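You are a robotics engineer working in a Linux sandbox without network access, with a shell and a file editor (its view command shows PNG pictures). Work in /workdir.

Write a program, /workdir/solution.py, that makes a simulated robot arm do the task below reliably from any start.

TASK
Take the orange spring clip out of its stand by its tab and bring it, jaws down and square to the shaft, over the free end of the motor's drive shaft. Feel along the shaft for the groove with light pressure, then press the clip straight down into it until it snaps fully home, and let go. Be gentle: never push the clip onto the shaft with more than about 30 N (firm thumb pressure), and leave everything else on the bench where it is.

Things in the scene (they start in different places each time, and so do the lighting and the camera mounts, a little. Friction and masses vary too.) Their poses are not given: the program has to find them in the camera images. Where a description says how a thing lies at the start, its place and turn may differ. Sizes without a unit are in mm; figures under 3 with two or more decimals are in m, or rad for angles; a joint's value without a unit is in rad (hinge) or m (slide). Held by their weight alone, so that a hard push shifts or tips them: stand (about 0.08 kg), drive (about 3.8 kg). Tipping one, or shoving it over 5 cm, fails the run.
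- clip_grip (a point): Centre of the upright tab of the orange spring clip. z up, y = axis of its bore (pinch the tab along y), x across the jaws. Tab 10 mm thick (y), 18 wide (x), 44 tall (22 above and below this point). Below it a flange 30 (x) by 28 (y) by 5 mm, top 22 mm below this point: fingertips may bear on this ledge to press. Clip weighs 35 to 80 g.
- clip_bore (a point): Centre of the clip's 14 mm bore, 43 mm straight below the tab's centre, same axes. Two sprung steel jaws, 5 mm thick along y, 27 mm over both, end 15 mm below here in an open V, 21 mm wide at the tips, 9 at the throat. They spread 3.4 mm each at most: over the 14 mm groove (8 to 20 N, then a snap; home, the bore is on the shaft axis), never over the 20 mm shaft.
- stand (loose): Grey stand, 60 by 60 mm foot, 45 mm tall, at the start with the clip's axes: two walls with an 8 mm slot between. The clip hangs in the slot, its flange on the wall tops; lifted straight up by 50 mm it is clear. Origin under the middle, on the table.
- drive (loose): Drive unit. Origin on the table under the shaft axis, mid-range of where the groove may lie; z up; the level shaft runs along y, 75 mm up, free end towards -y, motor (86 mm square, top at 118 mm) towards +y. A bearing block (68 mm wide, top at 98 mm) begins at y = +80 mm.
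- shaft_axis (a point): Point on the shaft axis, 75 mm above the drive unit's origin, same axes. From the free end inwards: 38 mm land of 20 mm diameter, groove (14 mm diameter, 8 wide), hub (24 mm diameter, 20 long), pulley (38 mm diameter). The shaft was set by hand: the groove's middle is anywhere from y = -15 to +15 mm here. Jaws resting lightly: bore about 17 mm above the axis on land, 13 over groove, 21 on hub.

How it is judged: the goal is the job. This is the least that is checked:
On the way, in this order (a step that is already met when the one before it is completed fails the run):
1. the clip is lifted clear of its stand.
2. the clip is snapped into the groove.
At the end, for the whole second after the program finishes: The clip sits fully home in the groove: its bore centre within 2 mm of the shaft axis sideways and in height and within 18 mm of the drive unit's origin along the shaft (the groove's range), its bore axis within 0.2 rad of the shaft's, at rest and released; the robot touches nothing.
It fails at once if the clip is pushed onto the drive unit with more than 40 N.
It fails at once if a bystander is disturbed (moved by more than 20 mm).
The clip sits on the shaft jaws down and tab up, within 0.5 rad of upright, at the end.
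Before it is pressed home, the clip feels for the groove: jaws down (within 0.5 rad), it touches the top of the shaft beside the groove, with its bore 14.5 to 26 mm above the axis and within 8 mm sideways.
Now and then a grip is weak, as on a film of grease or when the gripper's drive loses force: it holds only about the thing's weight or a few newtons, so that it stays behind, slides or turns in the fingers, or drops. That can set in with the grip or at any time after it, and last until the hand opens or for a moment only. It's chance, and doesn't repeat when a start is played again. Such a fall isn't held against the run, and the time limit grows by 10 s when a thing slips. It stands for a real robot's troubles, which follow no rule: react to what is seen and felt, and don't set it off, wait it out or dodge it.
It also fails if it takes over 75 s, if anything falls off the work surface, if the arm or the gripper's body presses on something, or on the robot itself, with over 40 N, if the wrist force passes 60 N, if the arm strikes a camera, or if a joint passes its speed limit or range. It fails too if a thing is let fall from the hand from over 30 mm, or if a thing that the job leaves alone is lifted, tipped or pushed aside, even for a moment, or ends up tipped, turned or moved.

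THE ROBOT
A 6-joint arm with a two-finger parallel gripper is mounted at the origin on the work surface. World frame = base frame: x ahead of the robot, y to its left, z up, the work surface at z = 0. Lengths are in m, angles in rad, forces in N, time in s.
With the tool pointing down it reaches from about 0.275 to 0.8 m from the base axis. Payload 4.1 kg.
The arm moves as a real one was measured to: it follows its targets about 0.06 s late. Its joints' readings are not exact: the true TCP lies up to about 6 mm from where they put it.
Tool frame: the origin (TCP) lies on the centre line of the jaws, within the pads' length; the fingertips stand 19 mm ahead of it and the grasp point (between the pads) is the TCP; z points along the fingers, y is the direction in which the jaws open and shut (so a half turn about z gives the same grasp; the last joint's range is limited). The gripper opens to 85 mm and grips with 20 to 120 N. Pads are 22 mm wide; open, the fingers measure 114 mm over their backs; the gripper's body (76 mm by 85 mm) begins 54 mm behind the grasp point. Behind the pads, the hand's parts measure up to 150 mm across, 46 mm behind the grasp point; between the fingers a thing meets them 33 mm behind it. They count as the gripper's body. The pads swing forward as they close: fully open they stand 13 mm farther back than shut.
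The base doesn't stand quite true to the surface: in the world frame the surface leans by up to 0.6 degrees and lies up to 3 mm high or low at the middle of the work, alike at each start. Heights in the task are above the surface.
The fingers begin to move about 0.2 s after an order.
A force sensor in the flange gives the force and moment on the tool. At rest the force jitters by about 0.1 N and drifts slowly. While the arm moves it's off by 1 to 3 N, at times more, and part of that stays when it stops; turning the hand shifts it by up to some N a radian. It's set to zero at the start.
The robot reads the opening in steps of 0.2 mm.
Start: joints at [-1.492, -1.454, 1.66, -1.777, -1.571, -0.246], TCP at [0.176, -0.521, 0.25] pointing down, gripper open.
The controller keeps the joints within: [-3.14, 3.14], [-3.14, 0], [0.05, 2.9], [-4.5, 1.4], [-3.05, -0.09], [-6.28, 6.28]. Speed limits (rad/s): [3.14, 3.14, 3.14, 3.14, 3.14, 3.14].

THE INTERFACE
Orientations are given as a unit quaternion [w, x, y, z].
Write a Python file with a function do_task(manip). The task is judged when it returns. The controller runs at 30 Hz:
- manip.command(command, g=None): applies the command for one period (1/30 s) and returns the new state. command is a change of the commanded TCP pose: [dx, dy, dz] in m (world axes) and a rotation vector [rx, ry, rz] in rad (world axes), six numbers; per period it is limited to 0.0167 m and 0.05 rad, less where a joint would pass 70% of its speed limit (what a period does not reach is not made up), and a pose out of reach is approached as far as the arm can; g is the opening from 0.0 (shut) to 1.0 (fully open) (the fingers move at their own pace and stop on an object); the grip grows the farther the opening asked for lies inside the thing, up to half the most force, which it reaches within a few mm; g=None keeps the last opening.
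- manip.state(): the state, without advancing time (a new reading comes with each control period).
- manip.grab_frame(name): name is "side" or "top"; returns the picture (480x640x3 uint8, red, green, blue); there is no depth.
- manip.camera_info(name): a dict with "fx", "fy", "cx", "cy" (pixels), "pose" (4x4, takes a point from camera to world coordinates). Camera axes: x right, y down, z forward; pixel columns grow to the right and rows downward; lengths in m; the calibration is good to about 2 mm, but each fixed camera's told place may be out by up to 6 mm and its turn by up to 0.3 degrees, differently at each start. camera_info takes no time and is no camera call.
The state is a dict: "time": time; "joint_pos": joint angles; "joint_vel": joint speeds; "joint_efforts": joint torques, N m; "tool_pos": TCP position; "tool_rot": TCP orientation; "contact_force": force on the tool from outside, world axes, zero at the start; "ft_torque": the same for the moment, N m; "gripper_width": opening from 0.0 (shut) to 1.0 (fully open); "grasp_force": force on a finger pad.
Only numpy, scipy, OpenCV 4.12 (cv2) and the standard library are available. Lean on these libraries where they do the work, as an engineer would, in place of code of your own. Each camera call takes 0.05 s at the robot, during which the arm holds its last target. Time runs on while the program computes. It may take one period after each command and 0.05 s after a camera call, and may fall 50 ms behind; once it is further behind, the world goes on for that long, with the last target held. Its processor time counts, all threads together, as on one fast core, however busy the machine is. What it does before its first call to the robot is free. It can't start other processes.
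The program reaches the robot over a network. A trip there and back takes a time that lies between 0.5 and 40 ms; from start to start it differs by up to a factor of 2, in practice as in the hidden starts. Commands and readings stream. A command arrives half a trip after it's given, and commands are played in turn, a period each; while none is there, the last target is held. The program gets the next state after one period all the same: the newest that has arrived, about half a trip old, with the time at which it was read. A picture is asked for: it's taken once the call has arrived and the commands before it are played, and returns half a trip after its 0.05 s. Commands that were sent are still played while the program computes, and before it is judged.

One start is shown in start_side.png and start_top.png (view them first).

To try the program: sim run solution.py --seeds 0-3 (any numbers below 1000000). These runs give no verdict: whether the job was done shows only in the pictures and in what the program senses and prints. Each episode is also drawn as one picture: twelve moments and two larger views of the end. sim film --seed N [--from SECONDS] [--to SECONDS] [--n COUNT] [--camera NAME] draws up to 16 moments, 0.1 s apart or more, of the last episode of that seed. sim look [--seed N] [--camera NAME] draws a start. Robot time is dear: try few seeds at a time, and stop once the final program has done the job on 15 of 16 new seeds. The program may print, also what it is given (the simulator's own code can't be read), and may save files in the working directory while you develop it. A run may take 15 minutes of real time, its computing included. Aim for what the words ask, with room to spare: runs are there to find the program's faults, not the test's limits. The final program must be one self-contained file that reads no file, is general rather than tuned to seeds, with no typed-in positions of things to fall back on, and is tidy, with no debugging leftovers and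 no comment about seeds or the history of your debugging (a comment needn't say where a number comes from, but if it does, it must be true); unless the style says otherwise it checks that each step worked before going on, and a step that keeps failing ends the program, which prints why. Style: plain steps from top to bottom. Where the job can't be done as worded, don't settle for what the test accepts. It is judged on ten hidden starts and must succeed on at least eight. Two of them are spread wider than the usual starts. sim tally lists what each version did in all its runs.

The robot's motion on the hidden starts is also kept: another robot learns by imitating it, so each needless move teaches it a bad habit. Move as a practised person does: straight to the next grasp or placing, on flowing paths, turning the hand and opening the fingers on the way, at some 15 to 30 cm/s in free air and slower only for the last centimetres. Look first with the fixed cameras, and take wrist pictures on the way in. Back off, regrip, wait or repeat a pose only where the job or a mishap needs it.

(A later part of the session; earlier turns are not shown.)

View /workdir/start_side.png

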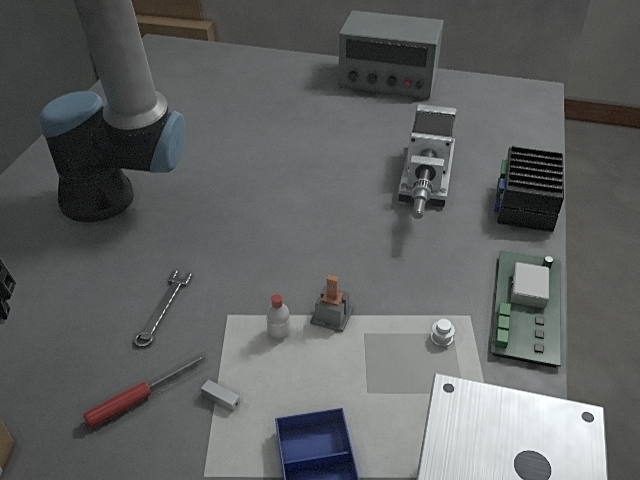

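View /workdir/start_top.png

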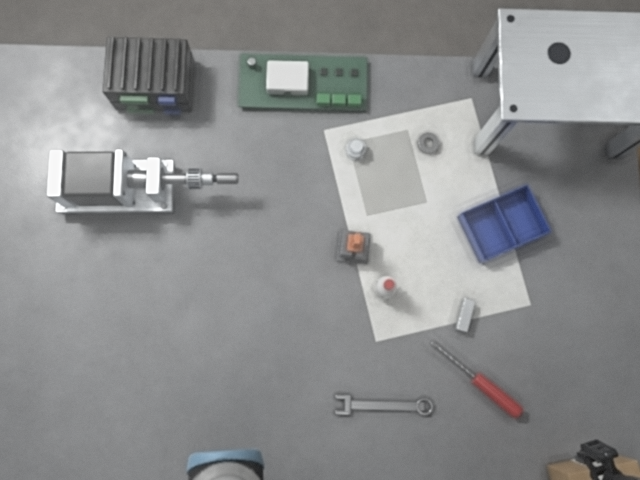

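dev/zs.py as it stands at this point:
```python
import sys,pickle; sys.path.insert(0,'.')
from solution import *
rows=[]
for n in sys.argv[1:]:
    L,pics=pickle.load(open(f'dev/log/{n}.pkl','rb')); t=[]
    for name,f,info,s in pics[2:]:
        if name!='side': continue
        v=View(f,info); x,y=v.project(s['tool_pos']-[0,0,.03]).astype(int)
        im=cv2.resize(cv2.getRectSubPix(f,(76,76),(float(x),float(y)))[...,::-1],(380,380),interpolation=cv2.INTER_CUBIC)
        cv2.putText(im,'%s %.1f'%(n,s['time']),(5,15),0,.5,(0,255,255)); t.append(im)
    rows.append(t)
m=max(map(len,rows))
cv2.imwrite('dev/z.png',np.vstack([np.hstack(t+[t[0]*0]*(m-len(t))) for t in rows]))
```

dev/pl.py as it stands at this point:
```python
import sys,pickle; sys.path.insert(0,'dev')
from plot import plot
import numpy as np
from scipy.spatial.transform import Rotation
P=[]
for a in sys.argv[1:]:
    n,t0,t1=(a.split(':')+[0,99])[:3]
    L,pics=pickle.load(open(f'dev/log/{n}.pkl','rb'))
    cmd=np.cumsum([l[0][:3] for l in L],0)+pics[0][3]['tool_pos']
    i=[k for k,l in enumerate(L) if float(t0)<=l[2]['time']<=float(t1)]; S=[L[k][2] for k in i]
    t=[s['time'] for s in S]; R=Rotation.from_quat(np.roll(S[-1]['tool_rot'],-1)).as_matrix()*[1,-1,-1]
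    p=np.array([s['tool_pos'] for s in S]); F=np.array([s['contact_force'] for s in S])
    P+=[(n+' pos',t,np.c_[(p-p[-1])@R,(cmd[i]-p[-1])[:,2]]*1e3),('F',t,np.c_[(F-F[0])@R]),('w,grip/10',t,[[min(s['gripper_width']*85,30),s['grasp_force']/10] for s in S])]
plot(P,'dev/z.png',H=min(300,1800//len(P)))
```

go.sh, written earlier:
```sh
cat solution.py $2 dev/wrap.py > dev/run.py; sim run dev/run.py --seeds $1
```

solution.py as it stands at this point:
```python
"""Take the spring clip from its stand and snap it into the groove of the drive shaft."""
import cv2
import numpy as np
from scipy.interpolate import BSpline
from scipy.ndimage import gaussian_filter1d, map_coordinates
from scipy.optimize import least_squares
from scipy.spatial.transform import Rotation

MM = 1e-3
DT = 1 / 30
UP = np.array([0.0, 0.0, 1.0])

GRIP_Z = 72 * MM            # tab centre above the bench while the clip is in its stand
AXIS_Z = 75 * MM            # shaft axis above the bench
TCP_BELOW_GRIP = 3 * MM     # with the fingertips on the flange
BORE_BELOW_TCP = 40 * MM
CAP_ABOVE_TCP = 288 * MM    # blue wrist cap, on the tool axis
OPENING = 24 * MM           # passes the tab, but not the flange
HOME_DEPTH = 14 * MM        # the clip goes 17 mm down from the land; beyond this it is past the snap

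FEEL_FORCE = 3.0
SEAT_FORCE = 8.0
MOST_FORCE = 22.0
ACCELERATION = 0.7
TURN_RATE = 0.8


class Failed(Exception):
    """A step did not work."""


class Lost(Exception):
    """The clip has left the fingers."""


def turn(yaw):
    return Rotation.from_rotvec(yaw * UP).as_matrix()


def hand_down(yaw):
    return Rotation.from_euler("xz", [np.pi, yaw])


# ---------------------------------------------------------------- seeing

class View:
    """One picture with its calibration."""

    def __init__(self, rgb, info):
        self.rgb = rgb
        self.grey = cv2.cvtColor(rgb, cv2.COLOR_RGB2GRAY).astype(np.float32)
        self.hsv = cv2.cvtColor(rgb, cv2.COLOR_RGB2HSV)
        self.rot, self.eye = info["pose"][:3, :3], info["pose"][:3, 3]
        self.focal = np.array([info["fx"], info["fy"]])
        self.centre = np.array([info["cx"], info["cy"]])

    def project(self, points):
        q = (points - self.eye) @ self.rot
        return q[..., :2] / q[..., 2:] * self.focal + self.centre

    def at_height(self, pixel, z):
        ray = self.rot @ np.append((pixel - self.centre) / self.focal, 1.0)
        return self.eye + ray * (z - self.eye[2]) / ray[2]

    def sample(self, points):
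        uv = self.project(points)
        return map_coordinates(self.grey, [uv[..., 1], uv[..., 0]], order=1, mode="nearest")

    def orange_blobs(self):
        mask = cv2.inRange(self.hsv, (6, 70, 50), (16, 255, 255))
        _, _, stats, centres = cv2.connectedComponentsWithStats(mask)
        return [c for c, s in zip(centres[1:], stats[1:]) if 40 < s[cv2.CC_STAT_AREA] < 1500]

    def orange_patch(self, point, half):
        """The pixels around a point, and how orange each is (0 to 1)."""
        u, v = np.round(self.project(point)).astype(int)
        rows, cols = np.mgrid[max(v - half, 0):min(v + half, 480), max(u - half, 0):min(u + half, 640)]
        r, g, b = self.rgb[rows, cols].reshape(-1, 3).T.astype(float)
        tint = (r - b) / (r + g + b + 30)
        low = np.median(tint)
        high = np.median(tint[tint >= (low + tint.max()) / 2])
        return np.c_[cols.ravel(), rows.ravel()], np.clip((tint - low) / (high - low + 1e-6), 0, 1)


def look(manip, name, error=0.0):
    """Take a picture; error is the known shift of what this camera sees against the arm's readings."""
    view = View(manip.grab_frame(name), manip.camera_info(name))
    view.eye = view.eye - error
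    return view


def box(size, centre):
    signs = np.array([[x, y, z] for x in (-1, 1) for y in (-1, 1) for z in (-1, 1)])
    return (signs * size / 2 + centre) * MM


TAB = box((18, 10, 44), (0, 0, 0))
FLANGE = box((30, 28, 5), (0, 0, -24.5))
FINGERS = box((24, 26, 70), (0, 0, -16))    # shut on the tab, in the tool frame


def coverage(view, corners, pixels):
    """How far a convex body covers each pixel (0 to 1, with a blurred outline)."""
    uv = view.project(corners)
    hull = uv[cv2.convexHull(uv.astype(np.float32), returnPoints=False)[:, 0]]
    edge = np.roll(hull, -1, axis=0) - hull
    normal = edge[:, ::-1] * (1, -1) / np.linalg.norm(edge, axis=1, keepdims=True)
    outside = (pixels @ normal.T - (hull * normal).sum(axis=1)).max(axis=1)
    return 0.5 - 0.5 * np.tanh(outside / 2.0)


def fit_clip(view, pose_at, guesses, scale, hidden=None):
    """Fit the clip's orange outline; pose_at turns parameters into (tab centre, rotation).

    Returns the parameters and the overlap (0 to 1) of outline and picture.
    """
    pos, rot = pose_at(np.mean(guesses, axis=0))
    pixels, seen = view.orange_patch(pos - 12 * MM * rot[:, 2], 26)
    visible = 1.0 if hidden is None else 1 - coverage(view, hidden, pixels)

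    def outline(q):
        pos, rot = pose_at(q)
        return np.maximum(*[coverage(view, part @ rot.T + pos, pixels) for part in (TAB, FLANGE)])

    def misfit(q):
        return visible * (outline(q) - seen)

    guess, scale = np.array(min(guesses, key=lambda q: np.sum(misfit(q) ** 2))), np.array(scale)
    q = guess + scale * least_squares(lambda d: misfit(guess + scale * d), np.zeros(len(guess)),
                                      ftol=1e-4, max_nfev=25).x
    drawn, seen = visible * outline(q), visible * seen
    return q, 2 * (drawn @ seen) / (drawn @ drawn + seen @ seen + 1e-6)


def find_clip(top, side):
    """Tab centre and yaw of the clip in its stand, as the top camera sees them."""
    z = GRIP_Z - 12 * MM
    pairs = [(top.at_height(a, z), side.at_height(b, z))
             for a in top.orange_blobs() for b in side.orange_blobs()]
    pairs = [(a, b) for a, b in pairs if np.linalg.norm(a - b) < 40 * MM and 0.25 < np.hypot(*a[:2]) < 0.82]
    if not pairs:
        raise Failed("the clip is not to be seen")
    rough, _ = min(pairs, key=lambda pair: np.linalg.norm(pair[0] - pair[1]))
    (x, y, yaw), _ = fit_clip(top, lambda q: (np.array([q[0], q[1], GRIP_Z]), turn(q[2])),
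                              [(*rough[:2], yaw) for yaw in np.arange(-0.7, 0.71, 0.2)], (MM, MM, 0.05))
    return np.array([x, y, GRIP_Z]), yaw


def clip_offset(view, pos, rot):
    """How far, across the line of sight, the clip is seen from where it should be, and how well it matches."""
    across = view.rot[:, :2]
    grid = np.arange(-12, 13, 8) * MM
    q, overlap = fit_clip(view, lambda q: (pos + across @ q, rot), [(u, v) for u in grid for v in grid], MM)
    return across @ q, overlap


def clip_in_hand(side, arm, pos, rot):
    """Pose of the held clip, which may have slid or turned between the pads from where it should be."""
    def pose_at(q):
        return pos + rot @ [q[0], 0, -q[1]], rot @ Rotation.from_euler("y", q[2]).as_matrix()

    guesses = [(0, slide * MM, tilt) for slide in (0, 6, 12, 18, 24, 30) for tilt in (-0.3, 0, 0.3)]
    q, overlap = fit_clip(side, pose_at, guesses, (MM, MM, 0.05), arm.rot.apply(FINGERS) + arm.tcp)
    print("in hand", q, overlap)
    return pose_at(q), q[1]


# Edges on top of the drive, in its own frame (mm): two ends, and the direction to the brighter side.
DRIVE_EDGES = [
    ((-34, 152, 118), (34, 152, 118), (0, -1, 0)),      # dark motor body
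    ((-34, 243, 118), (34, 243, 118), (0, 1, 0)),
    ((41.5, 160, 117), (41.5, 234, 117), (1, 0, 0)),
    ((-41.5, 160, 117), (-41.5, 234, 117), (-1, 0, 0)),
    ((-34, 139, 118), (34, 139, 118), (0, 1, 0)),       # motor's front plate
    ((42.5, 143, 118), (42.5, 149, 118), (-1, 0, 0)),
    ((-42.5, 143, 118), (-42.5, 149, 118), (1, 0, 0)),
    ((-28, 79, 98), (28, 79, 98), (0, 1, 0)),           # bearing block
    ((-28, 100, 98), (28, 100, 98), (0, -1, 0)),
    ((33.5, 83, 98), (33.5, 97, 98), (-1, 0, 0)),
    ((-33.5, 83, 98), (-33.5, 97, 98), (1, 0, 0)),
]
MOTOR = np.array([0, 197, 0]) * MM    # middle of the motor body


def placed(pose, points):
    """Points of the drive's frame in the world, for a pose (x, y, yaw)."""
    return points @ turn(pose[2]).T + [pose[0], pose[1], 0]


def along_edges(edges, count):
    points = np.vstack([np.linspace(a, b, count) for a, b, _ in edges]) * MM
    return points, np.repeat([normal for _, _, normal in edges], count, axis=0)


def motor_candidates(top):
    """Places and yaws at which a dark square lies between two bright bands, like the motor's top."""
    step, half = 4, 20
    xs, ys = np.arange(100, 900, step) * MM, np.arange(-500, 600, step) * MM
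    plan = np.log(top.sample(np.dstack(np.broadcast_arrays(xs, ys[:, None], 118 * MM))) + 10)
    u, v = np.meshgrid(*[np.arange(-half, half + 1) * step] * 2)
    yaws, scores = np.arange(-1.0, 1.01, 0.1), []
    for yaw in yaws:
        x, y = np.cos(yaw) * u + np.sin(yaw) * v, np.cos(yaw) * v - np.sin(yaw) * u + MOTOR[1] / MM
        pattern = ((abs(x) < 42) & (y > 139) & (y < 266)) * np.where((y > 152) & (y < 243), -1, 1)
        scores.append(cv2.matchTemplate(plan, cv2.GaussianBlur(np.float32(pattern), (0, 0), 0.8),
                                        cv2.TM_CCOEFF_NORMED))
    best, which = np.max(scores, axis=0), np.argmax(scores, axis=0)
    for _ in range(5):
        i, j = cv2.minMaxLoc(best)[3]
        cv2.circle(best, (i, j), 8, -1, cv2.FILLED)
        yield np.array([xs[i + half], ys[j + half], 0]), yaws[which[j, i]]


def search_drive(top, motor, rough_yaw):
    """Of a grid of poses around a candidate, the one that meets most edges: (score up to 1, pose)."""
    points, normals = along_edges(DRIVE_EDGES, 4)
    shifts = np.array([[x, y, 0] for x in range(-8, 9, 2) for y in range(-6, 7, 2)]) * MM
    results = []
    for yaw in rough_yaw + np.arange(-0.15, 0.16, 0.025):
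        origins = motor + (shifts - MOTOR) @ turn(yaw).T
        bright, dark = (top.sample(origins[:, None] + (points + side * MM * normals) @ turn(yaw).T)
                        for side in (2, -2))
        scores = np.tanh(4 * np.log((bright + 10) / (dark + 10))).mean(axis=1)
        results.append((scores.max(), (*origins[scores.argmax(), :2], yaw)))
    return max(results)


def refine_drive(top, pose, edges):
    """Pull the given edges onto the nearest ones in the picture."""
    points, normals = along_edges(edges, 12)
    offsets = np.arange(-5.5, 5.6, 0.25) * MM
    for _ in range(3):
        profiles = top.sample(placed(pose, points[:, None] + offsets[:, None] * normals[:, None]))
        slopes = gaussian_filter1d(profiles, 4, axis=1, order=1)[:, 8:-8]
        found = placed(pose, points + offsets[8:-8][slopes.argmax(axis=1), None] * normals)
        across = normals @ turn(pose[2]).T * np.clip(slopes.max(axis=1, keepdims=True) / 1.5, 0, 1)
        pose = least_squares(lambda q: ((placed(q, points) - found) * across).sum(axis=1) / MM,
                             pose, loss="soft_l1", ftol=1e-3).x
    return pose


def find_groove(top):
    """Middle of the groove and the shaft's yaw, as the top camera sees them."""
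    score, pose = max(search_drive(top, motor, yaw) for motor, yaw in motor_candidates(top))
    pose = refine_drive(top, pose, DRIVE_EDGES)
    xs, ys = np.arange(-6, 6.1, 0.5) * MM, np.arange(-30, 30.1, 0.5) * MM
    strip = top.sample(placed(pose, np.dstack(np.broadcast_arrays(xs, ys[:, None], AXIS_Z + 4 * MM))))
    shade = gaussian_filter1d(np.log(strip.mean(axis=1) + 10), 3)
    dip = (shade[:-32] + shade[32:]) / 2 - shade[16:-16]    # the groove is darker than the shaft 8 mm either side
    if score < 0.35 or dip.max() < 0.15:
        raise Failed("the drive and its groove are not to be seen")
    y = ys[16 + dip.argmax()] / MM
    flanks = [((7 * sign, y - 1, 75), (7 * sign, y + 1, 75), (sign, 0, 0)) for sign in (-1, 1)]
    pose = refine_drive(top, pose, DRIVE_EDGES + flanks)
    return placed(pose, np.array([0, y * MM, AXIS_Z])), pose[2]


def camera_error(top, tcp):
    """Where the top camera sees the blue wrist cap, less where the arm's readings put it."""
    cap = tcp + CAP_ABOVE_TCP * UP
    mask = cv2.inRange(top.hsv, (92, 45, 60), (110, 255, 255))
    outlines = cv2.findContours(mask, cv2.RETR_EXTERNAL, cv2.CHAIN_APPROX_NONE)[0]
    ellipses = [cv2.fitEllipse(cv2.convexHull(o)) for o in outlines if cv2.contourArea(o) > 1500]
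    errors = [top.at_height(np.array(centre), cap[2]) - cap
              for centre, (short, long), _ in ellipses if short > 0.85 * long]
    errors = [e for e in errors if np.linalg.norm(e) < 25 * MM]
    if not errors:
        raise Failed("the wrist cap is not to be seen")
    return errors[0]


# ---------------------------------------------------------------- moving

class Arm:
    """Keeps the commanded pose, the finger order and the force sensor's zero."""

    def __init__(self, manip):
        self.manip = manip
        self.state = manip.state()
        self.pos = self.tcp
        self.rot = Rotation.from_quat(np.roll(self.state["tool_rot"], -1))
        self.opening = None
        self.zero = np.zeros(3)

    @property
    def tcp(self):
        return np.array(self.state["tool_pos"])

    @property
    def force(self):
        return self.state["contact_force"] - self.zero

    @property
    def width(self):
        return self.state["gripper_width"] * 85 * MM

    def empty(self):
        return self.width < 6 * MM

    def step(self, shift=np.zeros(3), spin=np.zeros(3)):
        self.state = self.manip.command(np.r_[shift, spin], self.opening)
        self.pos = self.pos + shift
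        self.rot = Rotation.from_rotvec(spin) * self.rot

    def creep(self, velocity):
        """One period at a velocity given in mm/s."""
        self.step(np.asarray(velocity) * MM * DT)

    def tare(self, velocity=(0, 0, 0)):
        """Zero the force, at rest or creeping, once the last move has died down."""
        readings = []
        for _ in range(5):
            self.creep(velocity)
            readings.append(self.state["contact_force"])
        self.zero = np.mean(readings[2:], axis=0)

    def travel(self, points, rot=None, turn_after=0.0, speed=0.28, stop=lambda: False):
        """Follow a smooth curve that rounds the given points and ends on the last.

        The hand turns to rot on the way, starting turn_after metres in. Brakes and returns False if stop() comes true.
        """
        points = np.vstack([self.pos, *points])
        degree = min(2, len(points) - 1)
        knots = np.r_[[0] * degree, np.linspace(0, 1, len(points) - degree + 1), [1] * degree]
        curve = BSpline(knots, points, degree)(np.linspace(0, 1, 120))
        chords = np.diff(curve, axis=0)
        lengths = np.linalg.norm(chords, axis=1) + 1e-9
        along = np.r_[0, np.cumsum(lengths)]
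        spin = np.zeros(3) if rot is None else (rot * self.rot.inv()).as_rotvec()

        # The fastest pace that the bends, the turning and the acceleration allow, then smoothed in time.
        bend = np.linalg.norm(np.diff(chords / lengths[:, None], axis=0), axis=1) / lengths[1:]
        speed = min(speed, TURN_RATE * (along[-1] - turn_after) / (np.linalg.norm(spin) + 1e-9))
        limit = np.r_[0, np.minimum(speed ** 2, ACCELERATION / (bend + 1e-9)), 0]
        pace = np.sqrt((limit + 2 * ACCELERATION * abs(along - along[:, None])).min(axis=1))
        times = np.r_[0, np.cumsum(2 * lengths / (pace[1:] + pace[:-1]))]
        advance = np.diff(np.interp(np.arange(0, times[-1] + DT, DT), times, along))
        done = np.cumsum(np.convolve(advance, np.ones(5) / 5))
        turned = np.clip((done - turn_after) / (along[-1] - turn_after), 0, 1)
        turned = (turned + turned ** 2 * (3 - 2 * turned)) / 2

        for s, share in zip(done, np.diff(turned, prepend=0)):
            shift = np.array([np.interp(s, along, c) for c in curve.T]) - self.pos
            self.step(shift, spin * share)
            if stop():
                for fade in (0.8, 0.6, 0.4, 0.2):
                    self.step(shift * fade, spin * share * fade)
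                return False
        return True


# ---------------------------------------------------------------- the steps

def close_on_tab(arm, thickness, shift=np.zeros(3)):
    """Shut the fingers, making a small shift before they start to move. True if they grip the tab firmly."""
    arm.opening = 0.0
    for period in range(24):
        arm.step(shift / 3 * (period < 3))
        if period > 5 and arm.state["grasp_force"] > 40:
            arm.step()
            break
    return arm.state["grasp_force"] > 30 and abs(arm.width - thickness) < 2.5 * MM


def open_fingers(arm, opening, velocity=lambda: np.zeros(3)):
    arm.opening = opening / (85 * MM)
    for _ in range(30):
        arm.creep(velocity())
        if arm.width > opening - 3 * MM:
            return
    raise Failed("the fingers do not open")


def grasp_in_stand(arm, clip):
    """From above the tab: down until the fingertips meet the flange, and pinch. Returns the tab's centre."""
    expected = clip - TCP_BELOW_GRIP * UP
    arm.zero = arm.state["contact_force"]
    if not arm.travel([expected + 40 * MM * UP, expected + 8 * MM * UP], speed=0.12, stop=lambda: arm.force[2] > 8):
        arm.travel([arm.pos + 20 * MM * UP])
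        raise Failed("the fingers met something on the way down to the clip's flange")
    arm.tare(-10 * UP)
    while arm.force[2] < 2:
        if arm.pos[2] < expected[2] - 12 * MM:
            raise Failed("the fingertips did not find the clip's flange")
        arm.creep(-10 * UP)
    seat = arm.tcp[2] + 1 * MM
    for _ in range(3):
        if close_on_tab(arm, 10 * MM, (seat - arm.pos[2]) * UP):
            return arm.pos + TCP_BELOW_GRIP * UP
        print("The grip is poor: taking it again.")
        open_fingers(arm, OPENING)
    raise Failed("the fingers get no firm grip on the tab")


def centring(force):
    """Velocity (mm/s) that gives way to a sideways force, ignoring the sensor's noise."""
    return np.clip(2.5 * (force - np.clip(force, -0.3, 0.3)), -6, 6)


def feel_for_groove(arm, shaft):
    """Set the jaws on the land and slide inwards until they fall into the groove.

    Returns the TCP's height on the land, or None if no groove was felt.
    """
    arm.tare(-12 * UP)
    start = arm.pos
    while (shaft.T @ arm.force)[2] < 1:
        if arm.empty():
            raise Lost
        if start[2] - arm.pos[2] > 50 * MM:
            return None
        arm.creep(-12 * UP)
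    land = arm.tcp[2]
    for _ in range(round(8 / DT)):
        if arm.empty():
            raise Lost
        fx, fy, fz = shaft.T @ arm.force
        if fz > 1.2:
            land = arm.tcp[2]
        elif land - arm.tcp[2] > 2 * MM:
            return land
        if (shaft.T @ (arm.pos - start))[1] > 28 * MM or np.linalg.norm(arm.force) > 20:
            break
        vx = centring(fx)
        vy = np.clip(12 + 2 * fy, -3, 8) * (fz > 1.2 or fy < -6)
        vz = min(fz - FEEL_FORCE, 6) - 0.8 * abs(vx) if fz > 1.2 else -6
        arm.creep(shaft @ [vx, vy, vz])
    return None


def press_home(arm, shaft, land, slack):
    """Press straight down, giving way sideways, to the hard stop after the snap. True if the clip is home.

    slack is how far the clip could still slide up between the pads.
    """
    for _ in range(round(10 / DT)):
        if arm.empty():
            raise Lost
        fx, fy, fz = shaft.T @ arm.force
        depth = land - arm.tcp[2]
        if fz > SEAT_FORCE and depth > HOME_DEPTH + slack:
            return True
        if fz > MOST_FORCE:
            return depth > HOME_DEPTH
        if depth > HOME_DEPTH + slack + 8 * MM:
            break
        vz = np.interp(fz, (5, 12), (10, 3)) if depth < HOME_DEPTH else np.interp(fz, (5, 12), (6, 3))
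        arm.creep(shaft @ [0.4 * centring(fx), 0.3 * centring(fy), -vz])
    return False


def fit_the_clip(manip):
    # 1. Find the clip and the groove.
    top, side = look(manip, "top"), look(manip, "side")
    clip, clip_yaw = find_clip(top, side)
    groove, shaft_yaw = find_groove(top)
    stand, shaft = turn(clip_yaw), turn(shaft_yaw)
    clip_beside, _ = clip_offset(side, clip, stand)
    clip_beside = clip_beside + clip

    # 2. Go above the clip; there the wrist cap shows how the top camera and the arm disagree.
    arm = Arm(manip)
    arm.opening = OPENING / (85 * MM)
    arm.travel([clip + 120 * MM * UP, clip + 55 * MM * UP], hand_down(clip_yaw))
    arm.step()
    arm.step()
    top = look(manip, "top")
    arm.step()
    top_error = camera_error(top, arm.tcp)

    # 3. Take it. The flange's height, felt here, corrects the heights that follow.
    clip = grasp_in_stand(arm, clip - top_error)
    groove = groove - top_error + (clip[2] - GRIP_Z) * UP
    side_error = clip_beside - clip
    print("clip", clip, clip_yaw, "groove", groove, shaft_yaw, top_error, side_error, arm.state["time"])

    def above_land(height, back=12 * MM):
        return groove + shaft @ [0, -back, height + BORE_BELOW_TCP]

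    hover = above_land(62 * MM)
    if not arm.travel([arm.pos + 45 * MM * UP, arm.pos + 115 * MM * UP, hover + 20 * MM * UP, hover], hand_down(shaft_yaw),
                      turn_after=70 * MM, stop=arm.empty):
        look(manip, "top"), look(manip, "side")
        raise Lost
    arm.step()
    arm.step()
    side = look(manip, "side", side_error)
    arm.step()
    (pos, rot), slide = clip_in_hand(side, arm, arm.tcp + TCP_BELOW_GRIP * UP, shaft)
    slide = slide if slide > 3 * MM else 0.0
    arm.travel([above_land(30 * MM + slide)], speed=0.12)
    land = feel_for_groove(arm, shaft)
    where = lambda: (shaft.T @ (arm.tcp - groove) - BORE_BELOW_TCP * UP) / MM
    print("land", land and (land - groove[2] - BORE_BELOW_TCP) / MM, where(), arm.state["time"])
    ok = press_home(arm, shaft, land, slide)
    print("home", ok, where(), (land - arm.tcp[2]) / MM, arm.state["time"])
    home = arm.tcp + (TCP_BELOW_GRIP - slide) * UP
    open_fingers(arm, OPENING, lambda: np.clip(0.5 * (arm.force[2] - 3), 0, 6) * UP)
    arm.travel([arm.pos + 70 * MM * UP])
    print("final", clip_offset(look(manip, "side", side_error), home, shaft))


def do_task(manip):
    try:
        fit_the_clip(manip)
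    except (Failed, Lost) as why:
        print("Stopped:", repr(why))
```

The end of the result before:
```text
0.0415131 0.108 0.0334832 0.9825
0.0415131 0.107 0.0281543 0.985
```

```bash
cd /workdir; python3 - <<'E'
h=open('dev/head.py').read()
h=h.replace("outside / 2.0","outside / 1.7")
h=h.replace('''    return np.array([x, y, GRIP_Z]), yaw
''','''
    # The stand's square edges give a second opinion on the yaw.
    u, v = np.meshgrid(*[np.arange(-38, 39) * MM] * 2)
    plan = np.log(top.sample(np.dstack([u, v, 0 * u]) @ turn(yaw).T + [x, y, 45 * MM]) + 10)
    slope = cv2.Scharr(plan, -1, 1, 0) + 1j * cv2.Scharr(plan, -1, 0, 1)
    skew = np.angle(np.sum((np.hypot(u, v) < 37 * MM) * abs(slope) ** 1.5 * np.exp(4j * np.angle(slope)))) / 4
    return np.array([x, y, GRIP_Z]), yaw + 0.6 * skew
''')
open('dev/head.py','w').write(h)
E
cat dev/head.py dev/tail.py > solution.py; sh dev/go.sh 2-9
```

```text
seed 2: ran (14.97 s, 0.41 s of it while the program computed)
  peaks (forces smoothed over 0.04 s; joint_speed as a share of its limit): {'wrist_N': 11.58, 'joint_speed': 0.17}
  printed:
    clip [ 0.6524 -0.2092  0.0716] -0.20304817980267859 groove [0.5141 0.1269 0.0746] -0.23628359570934707 [ 0.0049 -0.0028  0.    ] [ 0.0041 -0.0036 -0.0001] 5.525
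    in hand [ 0.0038 -0.002   0.0656] 0.8684733287042969
    land 19.137485321179433 [-2.6282 -4.7845 16.951 ] 10.6833
    home True [-2.5076 -4.7552  2.1936] 16.94393377196572 12.3833
    final (array([ 0.0026, -0.0008, -0.0014]), np.float64(0.9604307138809286))
    log 9775_0
seed 3: ran (15.51 s, 0.13 s of it while the program computed)
  peaks (forces smoothed over 0.04 s; joint_speed as a share of its limit): {'wrist_N': 22.96, 'joint_speed': 0.27}
  printed:
    clip [ 0.4275 -0.1893  0.0729] 0.2571963424663358 groove [0.4451 0.1165 0.0759] 0.050526828307598005 [-0.0023 -0.0033  0.    ] [ 0.0014 -0.0032 -0.0017] 4.8583
    in hand [ 0.0033  0.0077 -0.0177] 0.9447716400009935
    land 18.042412957645507 [-3.8661  0.0119 15.8406] 10.9417
    home True [-3.886   0.0247  0.7261] 17.31632273590998 13.0083
    final (array([0.0021, 0.0013, 0.0008]), np.float64(0.9631459259765821))
    log 579_0
seed 4: ran (15.4 s, 0.53 s of it while the program computed)
  peaks (forces smoothed over 0.04 s; joint_speed as a share of its limit): {'wrist_N': 10.95, 'joint_speed': 0.34}
  printed:
    clip [ 0.5158 -0.2212  0.0722] 0.3745213436753729 groove [0.6454 0.1137 0.0752] -0.2529272617662143 [-0.0085 -0.0025  0.    ] [-0.0063 -0.004  -0.0025] 5.3333
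    in hand [ 0.0042  0.0012 -0.037 ] 0.9595372677372055
    land 17.85248638070134 [-5.0874  0.2658 15.7869] 10.9917
    home True [-5.0557  0.3467  0.6852] 17.167282655587755 12.7583
    final (array([ 0.0022, -0.0009, -0.0016]), np.float64(0.9778998046485742))
    log 7820_0
seed 5: ran (14.71 s, 0.27 s of it while the program computed)
  peaks (forces smoothed over 0.04 s; joint_speed as a share of its limit): {'wrist_N': 9.21, 'joint_speed': 0.17}
  printed:
    clip [ 0.5486 -0.2936  0.0717] -0.44121615696653294 groove [0.6367 0.0846 0.0747] -0.12630921442146287 [-0.0067 -0.0027  0.    ] [-0.005  -0.0048 -0.0023] 4.8833
    in hand [ 0.0016 -0.0029 -0.0118] 0.8812192559027232
    land 18.792770785732735 [-4.5016 -1.7201 16.6035] 10.3333
    home True [-4.8159 -1.4861  1.1004] 17.69239438255027 12.1667
    final (array([0.0024, 0.0016, 0.0011]), np.float64(0.8997617927203276))
    log 9365_0
seed 6: ran (15.68 s, 0.23 s of it while the program computed)
  peaks (forces smoothed over 0.04 s; joint_speed as a share of its limit): {'wrist_N': 23.83, 'joint_speed': 0.21}
  printed:
    clip [ 0.5668 -0.2093  0.072 ] 0.18384862749386727 groove [0.4374 0.0667 0.075 ] -0.07332984290351034 [-0.0055 -0.0025  0.    ] [-0.0007  0.      0.0013] 5.0333
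    in hand [0.0043 0.0034 0.0019] 0.9586494374393332
    land 18.624931256768612 [-1.1546  0.2769 16.5025] 11.025
    home True [-1.0767  0.1974  1.3612] 17.26373854551752 13.0917
    final (array([ 0.0026, -0.0005, -0.0013]), np.float64(0.9720833106786846))
    log 1317_0
seed 7: ran (15.27 s, 0.31 s of it while the program computed)
  peaks (forces smoothed over 0.04 s; joint_speed as a share of its limit): {'wrist_N': 12.29, 'joint_speed': 0.29}
  printed:
    clip [ 0.5243 -0.1741  0.0724] 0.27480144517224964 groove [0.5135 0.1905 0.0754] -0.15805436374486395 [-0.0059 -0.0042  0.    ] [-0.0069 -0.0035  0.0006] 5.15
    in hand [0.0038 0.0026 0.0006] 0.9478898835378323
    land 16.53244334752315 [ 0.0221 -2.7014 14.4722] 11.2083
    home True [ 0.4044 -2.6804  1.0447] 15.487778736250263 12.7083
    final (array([0.0007, 0.0002, 0.0001]), np.float64(0.9721930102969903))
    log 7357_0
seed 8: ran (16.32 s, 0.27 s of it while the program computed)
  peaks (forces smoothed over 0.04 s; joint_speed as a share of its limit): {'wrist_N': 22.55, 'joint_speed': 0.18}
  printed:
    clip [ 0.5263 -0.1605  0.0723] -0.3669065999530765 groove [0.6489 0.1429 0.0753] 0.17518335916214473 [-0.0023 -0.0053  0.    ] [-0.0037 -0.0083 -0.0031] 5.1
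    in hand [0.0006 0.0058 0.0344] 0.9535347555646755
    land 17.52572280780921 [-2.9216  1.3432 15.4686] 11.3583
    home True [-3.2838  1.4967  0.0595] 17.46621077501115 13.7583
    final (array([0.002 , 0.0019, 0.0014]), np.float64(0.9712568897479588))
    log 1499_0
seed 9: ran (14.82 s, 0.17 s of it while the program computed)
  peaks (forces smoothed over 0.04 s; joint_speed as a share of its limit): {'wrist_N': 11.85, 'joint_speed': 0.22}
  printed:
    clip [ 0.5518 -0.128   0.0723] -0.4567035546057235 groove [ 0.5271 -0.0052  0.0753] 0.16676174705502395 [0.003  0.0003 0.    ] [-0.0064 -0.0023 -0.0005] 5.225
    in hand [-0.0013  0.0018  0.0186] 0.9277686656203766
    land 17.28263072950507 [-1.0723  0.7888 15.0915] 10.65
    home True [-1.0443  0.6918  0.4547] 16.827929943887764 12.3167
    final (array([-0.0006, -0.0006, -0.0004]), np.float64(0.9779161352976715))
    log 9133_0
seed 2 drawn, picture: /workdir/pics/film_38_2.png
seed 3 drawn, picture: /workdir/pics/film_38_3.png
seed 4 drawn, picture: /workdir/pics/film_38_4.png
seed 5 drawn, picture: /workdir/pics/film_38_5.png
seed 6 drawn, picture: /workdir/pics/film_38_6.png
seed 7 drawn, picture: /workdir/pics/film_38_7.png
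seed 8 drawn, picture: /workdir/pics/film_38_8.png
seed 9 drawn, picture: /workdir/pics/film_38_9.png
8 run
```

```bash
cd /workdir; python3 dev/zs.py 9775_0 579_0 9365_0 1499_0; cp dev/z.png dev/z2.png; python3 dev/pl.py 7820_0:8:13.4 7357_0:8.3:13.4; python3 - <<'E'
import pickle
from solution import *
for n in ('9354_0','8082_0'):
    L,p=pickle.load(open(f'dev/log/{n}.pkl','rb'))
    for name,f,info,s in p[2:]:
        if name=='top':
            try: print(n,s['tool_pos'].round(3),camera_error(View(f,info),s['tool_pos'])*1e3)
            except Failed as e: print(e)
E
```

View /workdir/dev/z2.png

View /workdir/dev/z.png

```text
9354_0 [ 0.493 -0.141  0.127] [ 0.70134706 -0.69436611  0.        ]
9354_0 [0.527 0.024 0.143] [ 3.36989952 -1.57551677  0.        ]
9354_0 [0.529 0.036 0.186] [ 3.37448221 -2.21172755  0.        ]
8082_0 [ 0.623 -0.22   0.127] [-8.04779856  4.60851351  0.        ]
8082_0 [0.591 0.176 0.142] [-4.85456273  2.60862966  0.        ]
8082_0 [0.584 0.188 0.187] [-4.63459902  2.48375566  0.        ]
```

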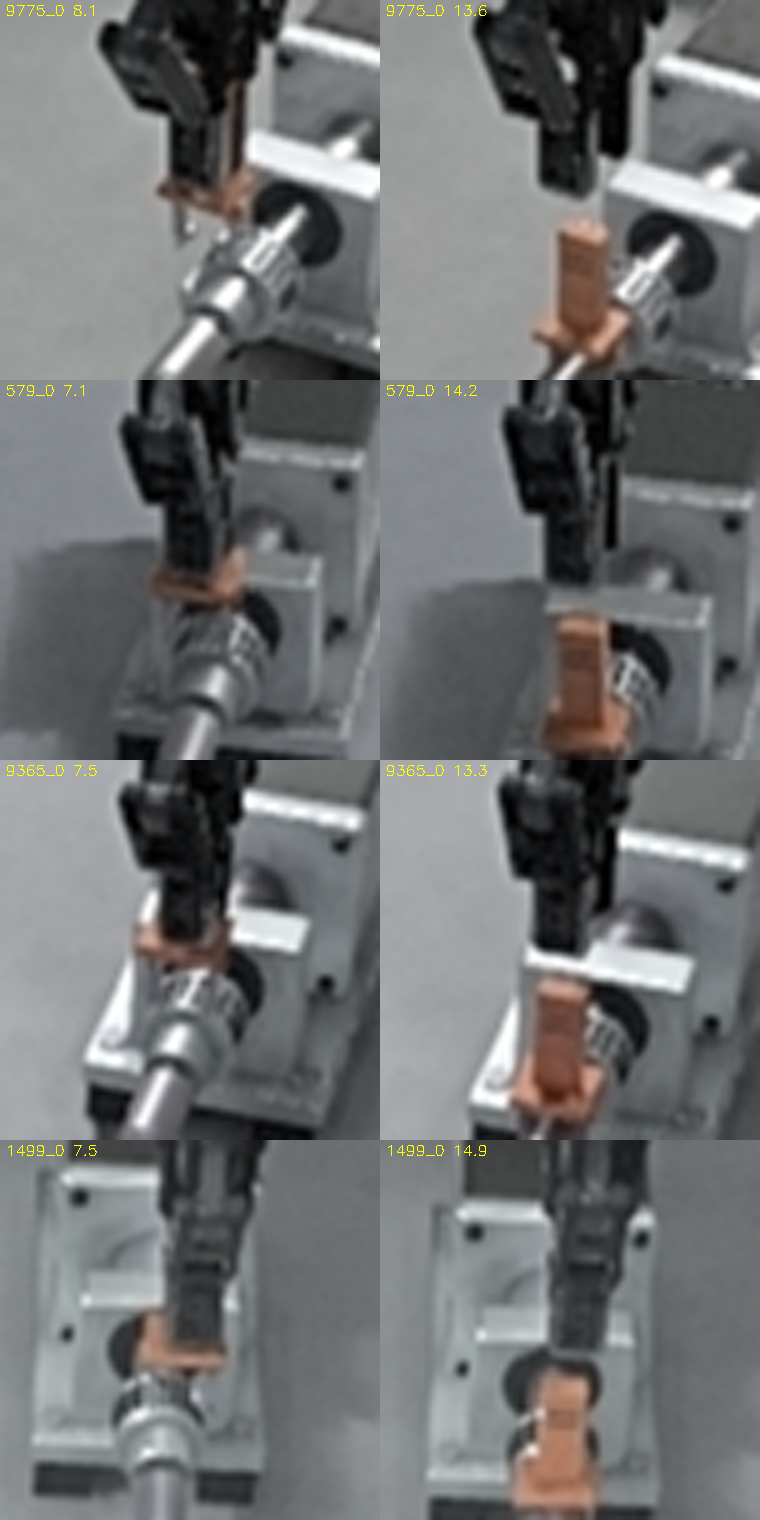

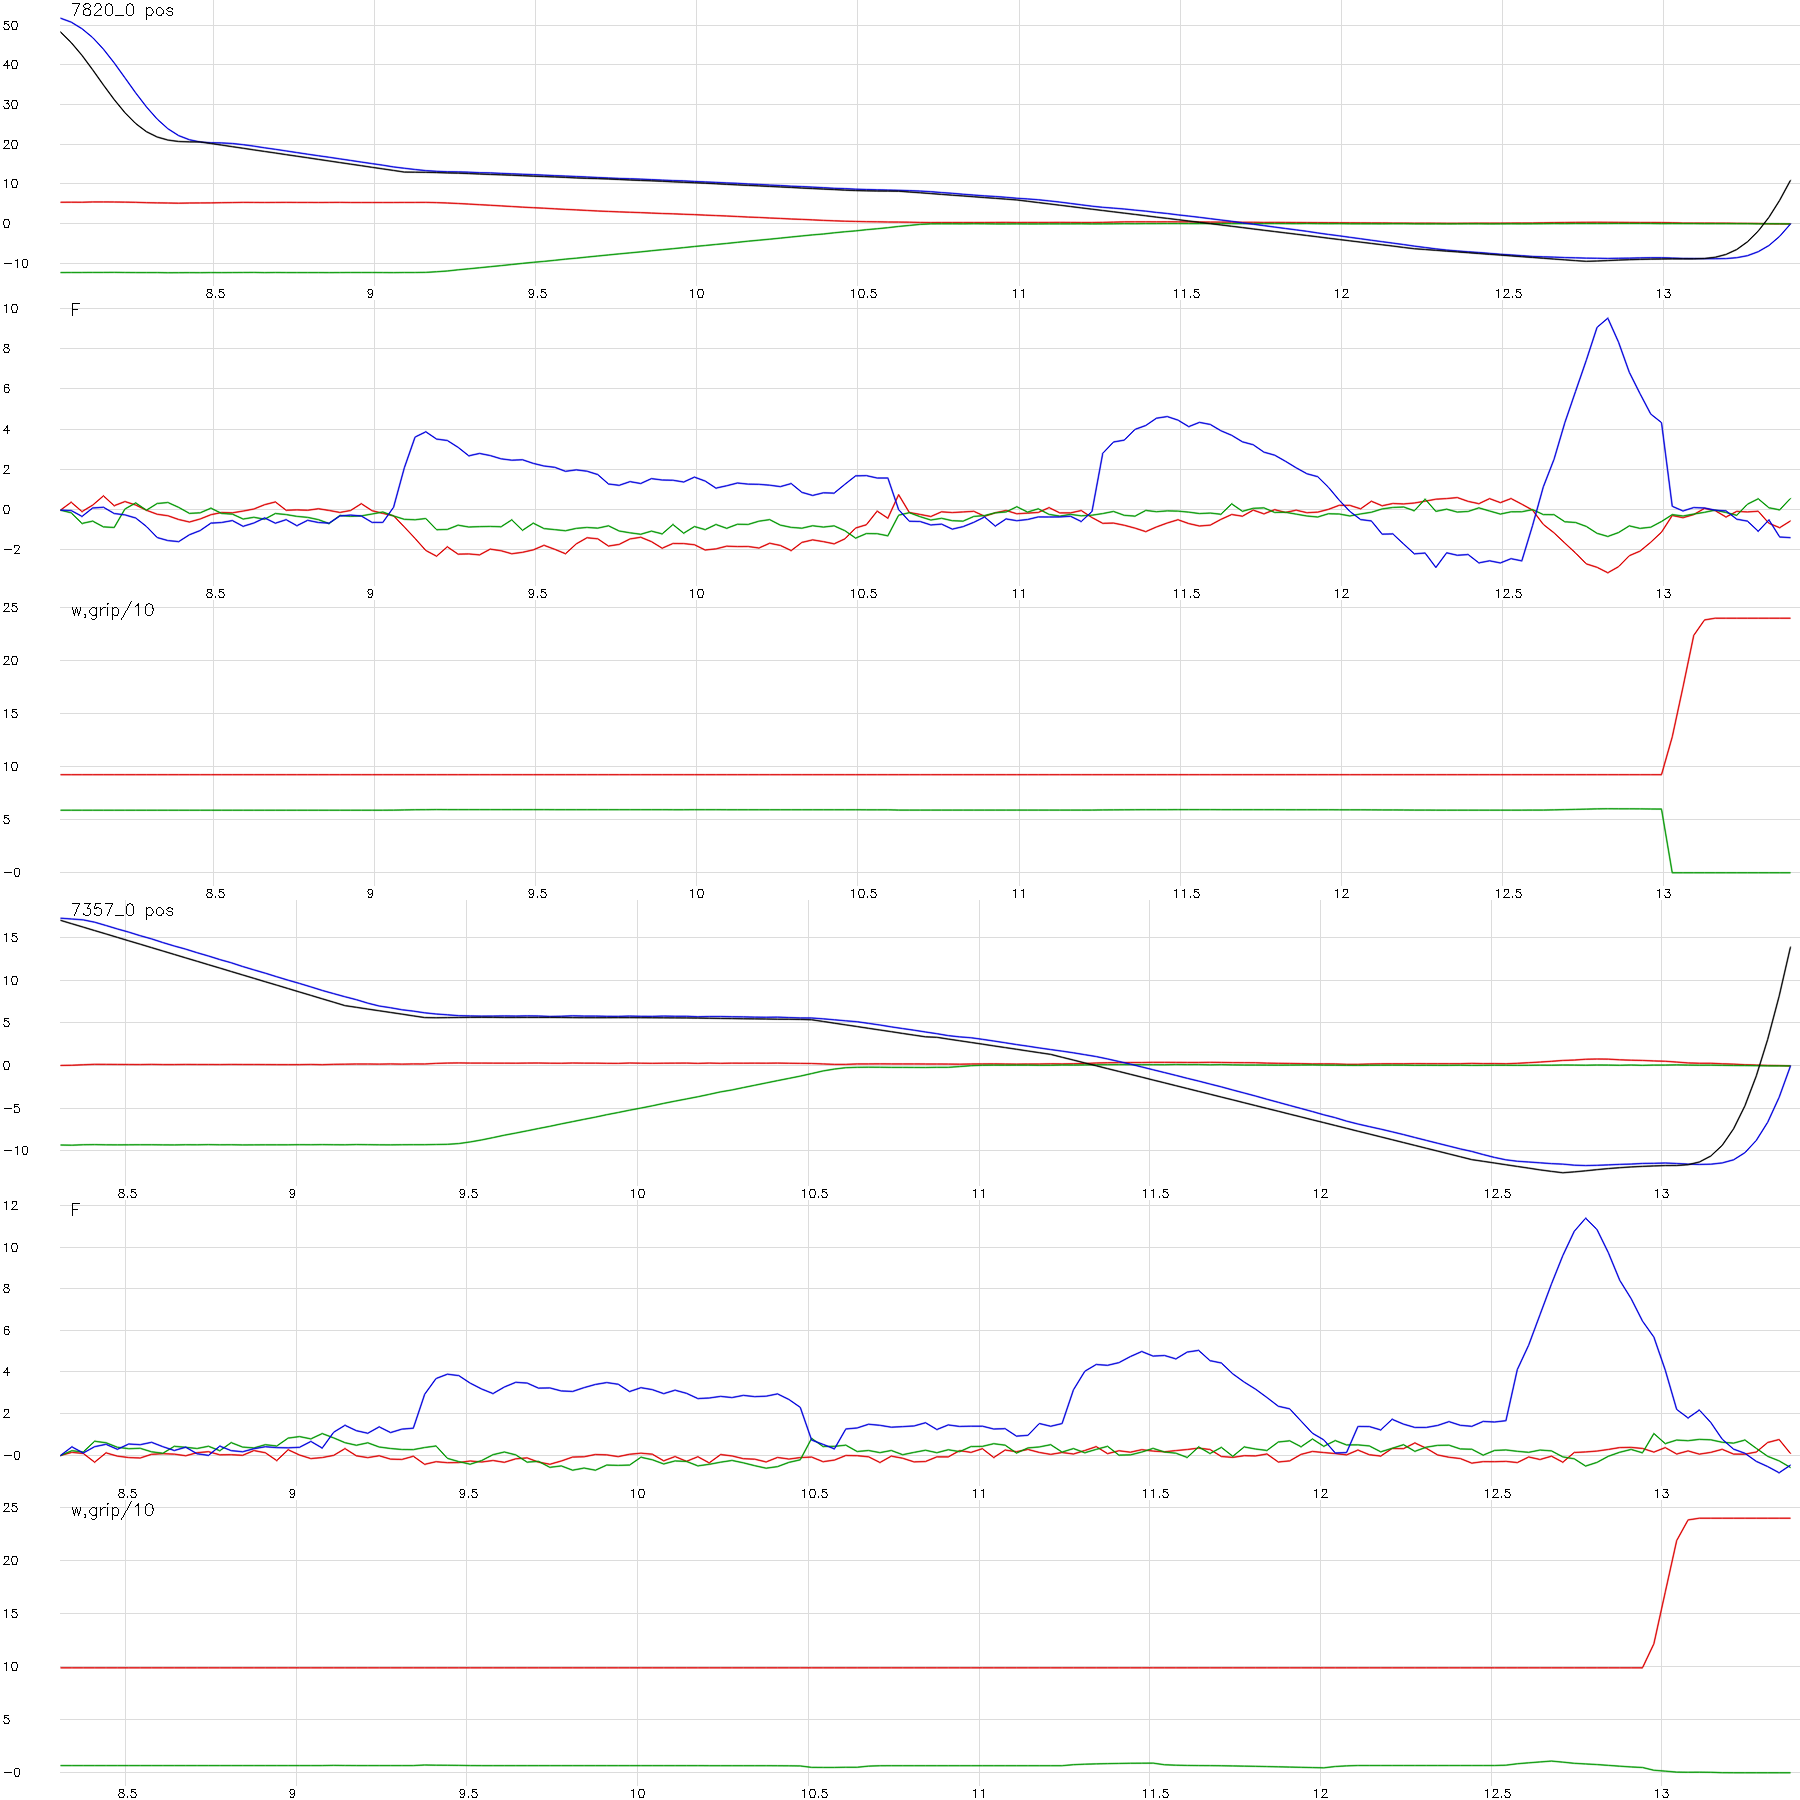

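```bash
cd /workdir; export OPENBLAS_NUM_THREADS=1; cat > dev/t4.py <<'E'
import sys,pickle; sys.path.insert(0,'.')
from solution import *
np.set_printoptions(precision=2,suppress=True,linewidth=200)
names='9775_0 579_0 7820_0 9365_0 1317_0 7357_0 1499_0 9133_0'.split()
data=[]
for n in names:
    L,p=pickle.load(open(f'dev/log/{n}.pkl','rb'))
    top,side=[View(x[1],x[2]) for x in p[:2]]; c,cy=find_clip(top,side); off,_=clip_offset(side,c,turn(cy))
    st=[l[2] for l in L if l[2]['grasp_force']>40][0]; err=c+off-st['tool_pos']-3*MM*UP
    # stand shift
    u,v=side.project(c+off-[0,0,.058]).astype(int); last=View(p[-1][1],p[-1][2])
    a=side.grey[v-4:v+22,u-24:u+24]; b=last.grey[v-10:v+28,u-30:u+30]
    up=lambda x:cv2.resize(x,None,fx=4,fy=4,interpolation=cv2.INTER_CUBIC)
    _,m,_,l=cv2.minMaxLoc(cv2.matchTemplate(up(b),up(a),cv2.TM_CCOEFF_NORMED)); print(n,'stand shift px',(np.array(l)-24)/4,round(m,2))
    v=View(p[3][1],p[3][2]); v.eye=v.eye-err; s=p[3][3]
    R=Rotation.from_quat(np.roll(s['tool_rot'],-1)).as_matrix()*[1,-1,-1]
    data.append((v,s['tool_pos'],R))
def fit(v,tcp,R,W,T):
    pixels,seen=v.orange_patch(tcp-22*MM*UP,26)
    def model(q):
        o=tcp+v.rot[:,:2]@q[:2]*MM
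        near,far=[1-coverage(v,box((W,T,70),(0,s*(5+T/2),16))@R.T+o,pixels) for s in(-1,1)]
        pos=o+R@[q[2],0,3-q[3]]*MM; rot=R@Rotation.from_euler('y',q[4]/20).as_matrix()
        return near*np.maximum(coverage(v,TAB@rot.T+pos,pixels),far*coverage(v,FLANGE@rot.T+pos,pixels))
    r=least_squares(lambda q:np.r_[model(q)-seen,q[:2]*.1,q[4]*.3],[0,0,0,3,0],ftol=1e-3,max_nfev=20)
    return r.x,r.cost,np.vstack([seen.reshape(52,52),model(r.x).reshape(52,52)])
for W,T in((22,6),(22,8),(20,6),(20,8),(18,6),(18,8),(22,10)):
    F=[fit(*d,W,T) for d in data]; print(W,T,round(sum(f[1] for f in F),1),'slide',np.array([f[0][3] for f in F]),'x',np.array([f[0][2] for f in F]),'tilt',np.array([f[0][4]/20 for f in F]))
    if (W,T)==(20,8): cv2.imwrite('dev/z.png',cv2.resize(np.hstack([f[2] for f in F])*255,None,fx=4,fy=4))
E
python3 dev/t4.py
```

View /workdir/dev/z.png

```text
9775_0 stand shift px [0.   0.25] 0.96
579_0 stand shift px [0.  0.5] 0.92
7820_0 stand shift px [0.25 0.  ] 0.95
9365_0 stand shift px [0.   0.25] 0.88
1317_0 stand shift px [0.25 1.25] 0.92
7357_0 stand shift px [0.25 0.25] 0.98
1499_0 stand shift px [0.25 0.25] 0.86
9133_0 stand shift px [0.25 0.25] 0.92
22 6 57.3 slide [0.05 7.53 6.58 6.48 5.37 7.88 9.   5.48] x [ 0.38 -0.04 -1.14 -1.54 -1.31 -1.46 -1.78 -3.06] tilt [-0.   -0.04 -0.06 -0.01 -0.05 -0.03  0.14  0.09]
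22 8 56.0 slide [ 1.09  8.8   7.92  7.86  6.66  9.1  10.38  6.96] x [ 0.32 -0.1  -1.31 -1.79 -1.57 -1.58 -1.72 -3.22] tilt [ 0.   -0.04 -0.06 -0.01 -0.05 -0.03  0.13  0.09]
20 6 60.0 slide [0.1  7.28 6.37 6.42 5.17 7.64 8.88 5.36] x [-0.39 -0.51 -1.59 -1.66 -1.79 -1.89 -1.28 -2.42] tilt [-0.01 -0.04 -0.06 -0.01 -0.04 -0.02  0.12  0.09]
20 8 57.9 slide [ 1.21  8.63  7.75  7.78  6.56  8.9  10.25  6.85] x [-0.54 -0.71 -1.89 -1.92 -2.14 -2.17 -1.2  -2.57] tilt [-0.   -0.04 -0.05 -0.01 -0.04 -0.02  0.12  0.09]
18 6 67.5 slide [0.22 7.1  6.1  6.37 4.96 7.46 8.82 5.04] x [-0.94 -0.77 -1.84 -1.71 -2.05 -2.14 -0.94 -2.14] tilt [-0.02 -0.03 -0.05  0.01 -0.04 -0.01  0.1   0.09]
18 8 64.1 slide [ 1.3   8.4   7.54  7.72  6.34  8.58 10.18  6.59] x [-1.27 -0.96 -2.24 -1.98 -2.43 -2.46 -0.87 -2.25] tilt [-0.02 -0.03 -0.04  0.   -0.04 -0.02  0.1   0.1 ]
22 10 55.1 slide [ 2.4  10.13  9.21  9.28  8.   10.33 11.72  8.48] x [ 0.16 -0.25 -1.47 -1.99 -1.81 -1.84 -1.65 -3.36] tilt [ 0.01 -0.04 -0.06 -0.01 -0.04 -0.02  0.14  0.09]
[ WARN:0@10.963] global loadsave.cpp:1063 imwrite_ Unsupported depth image for selected encoder is fallbacked to CV_8U.
```

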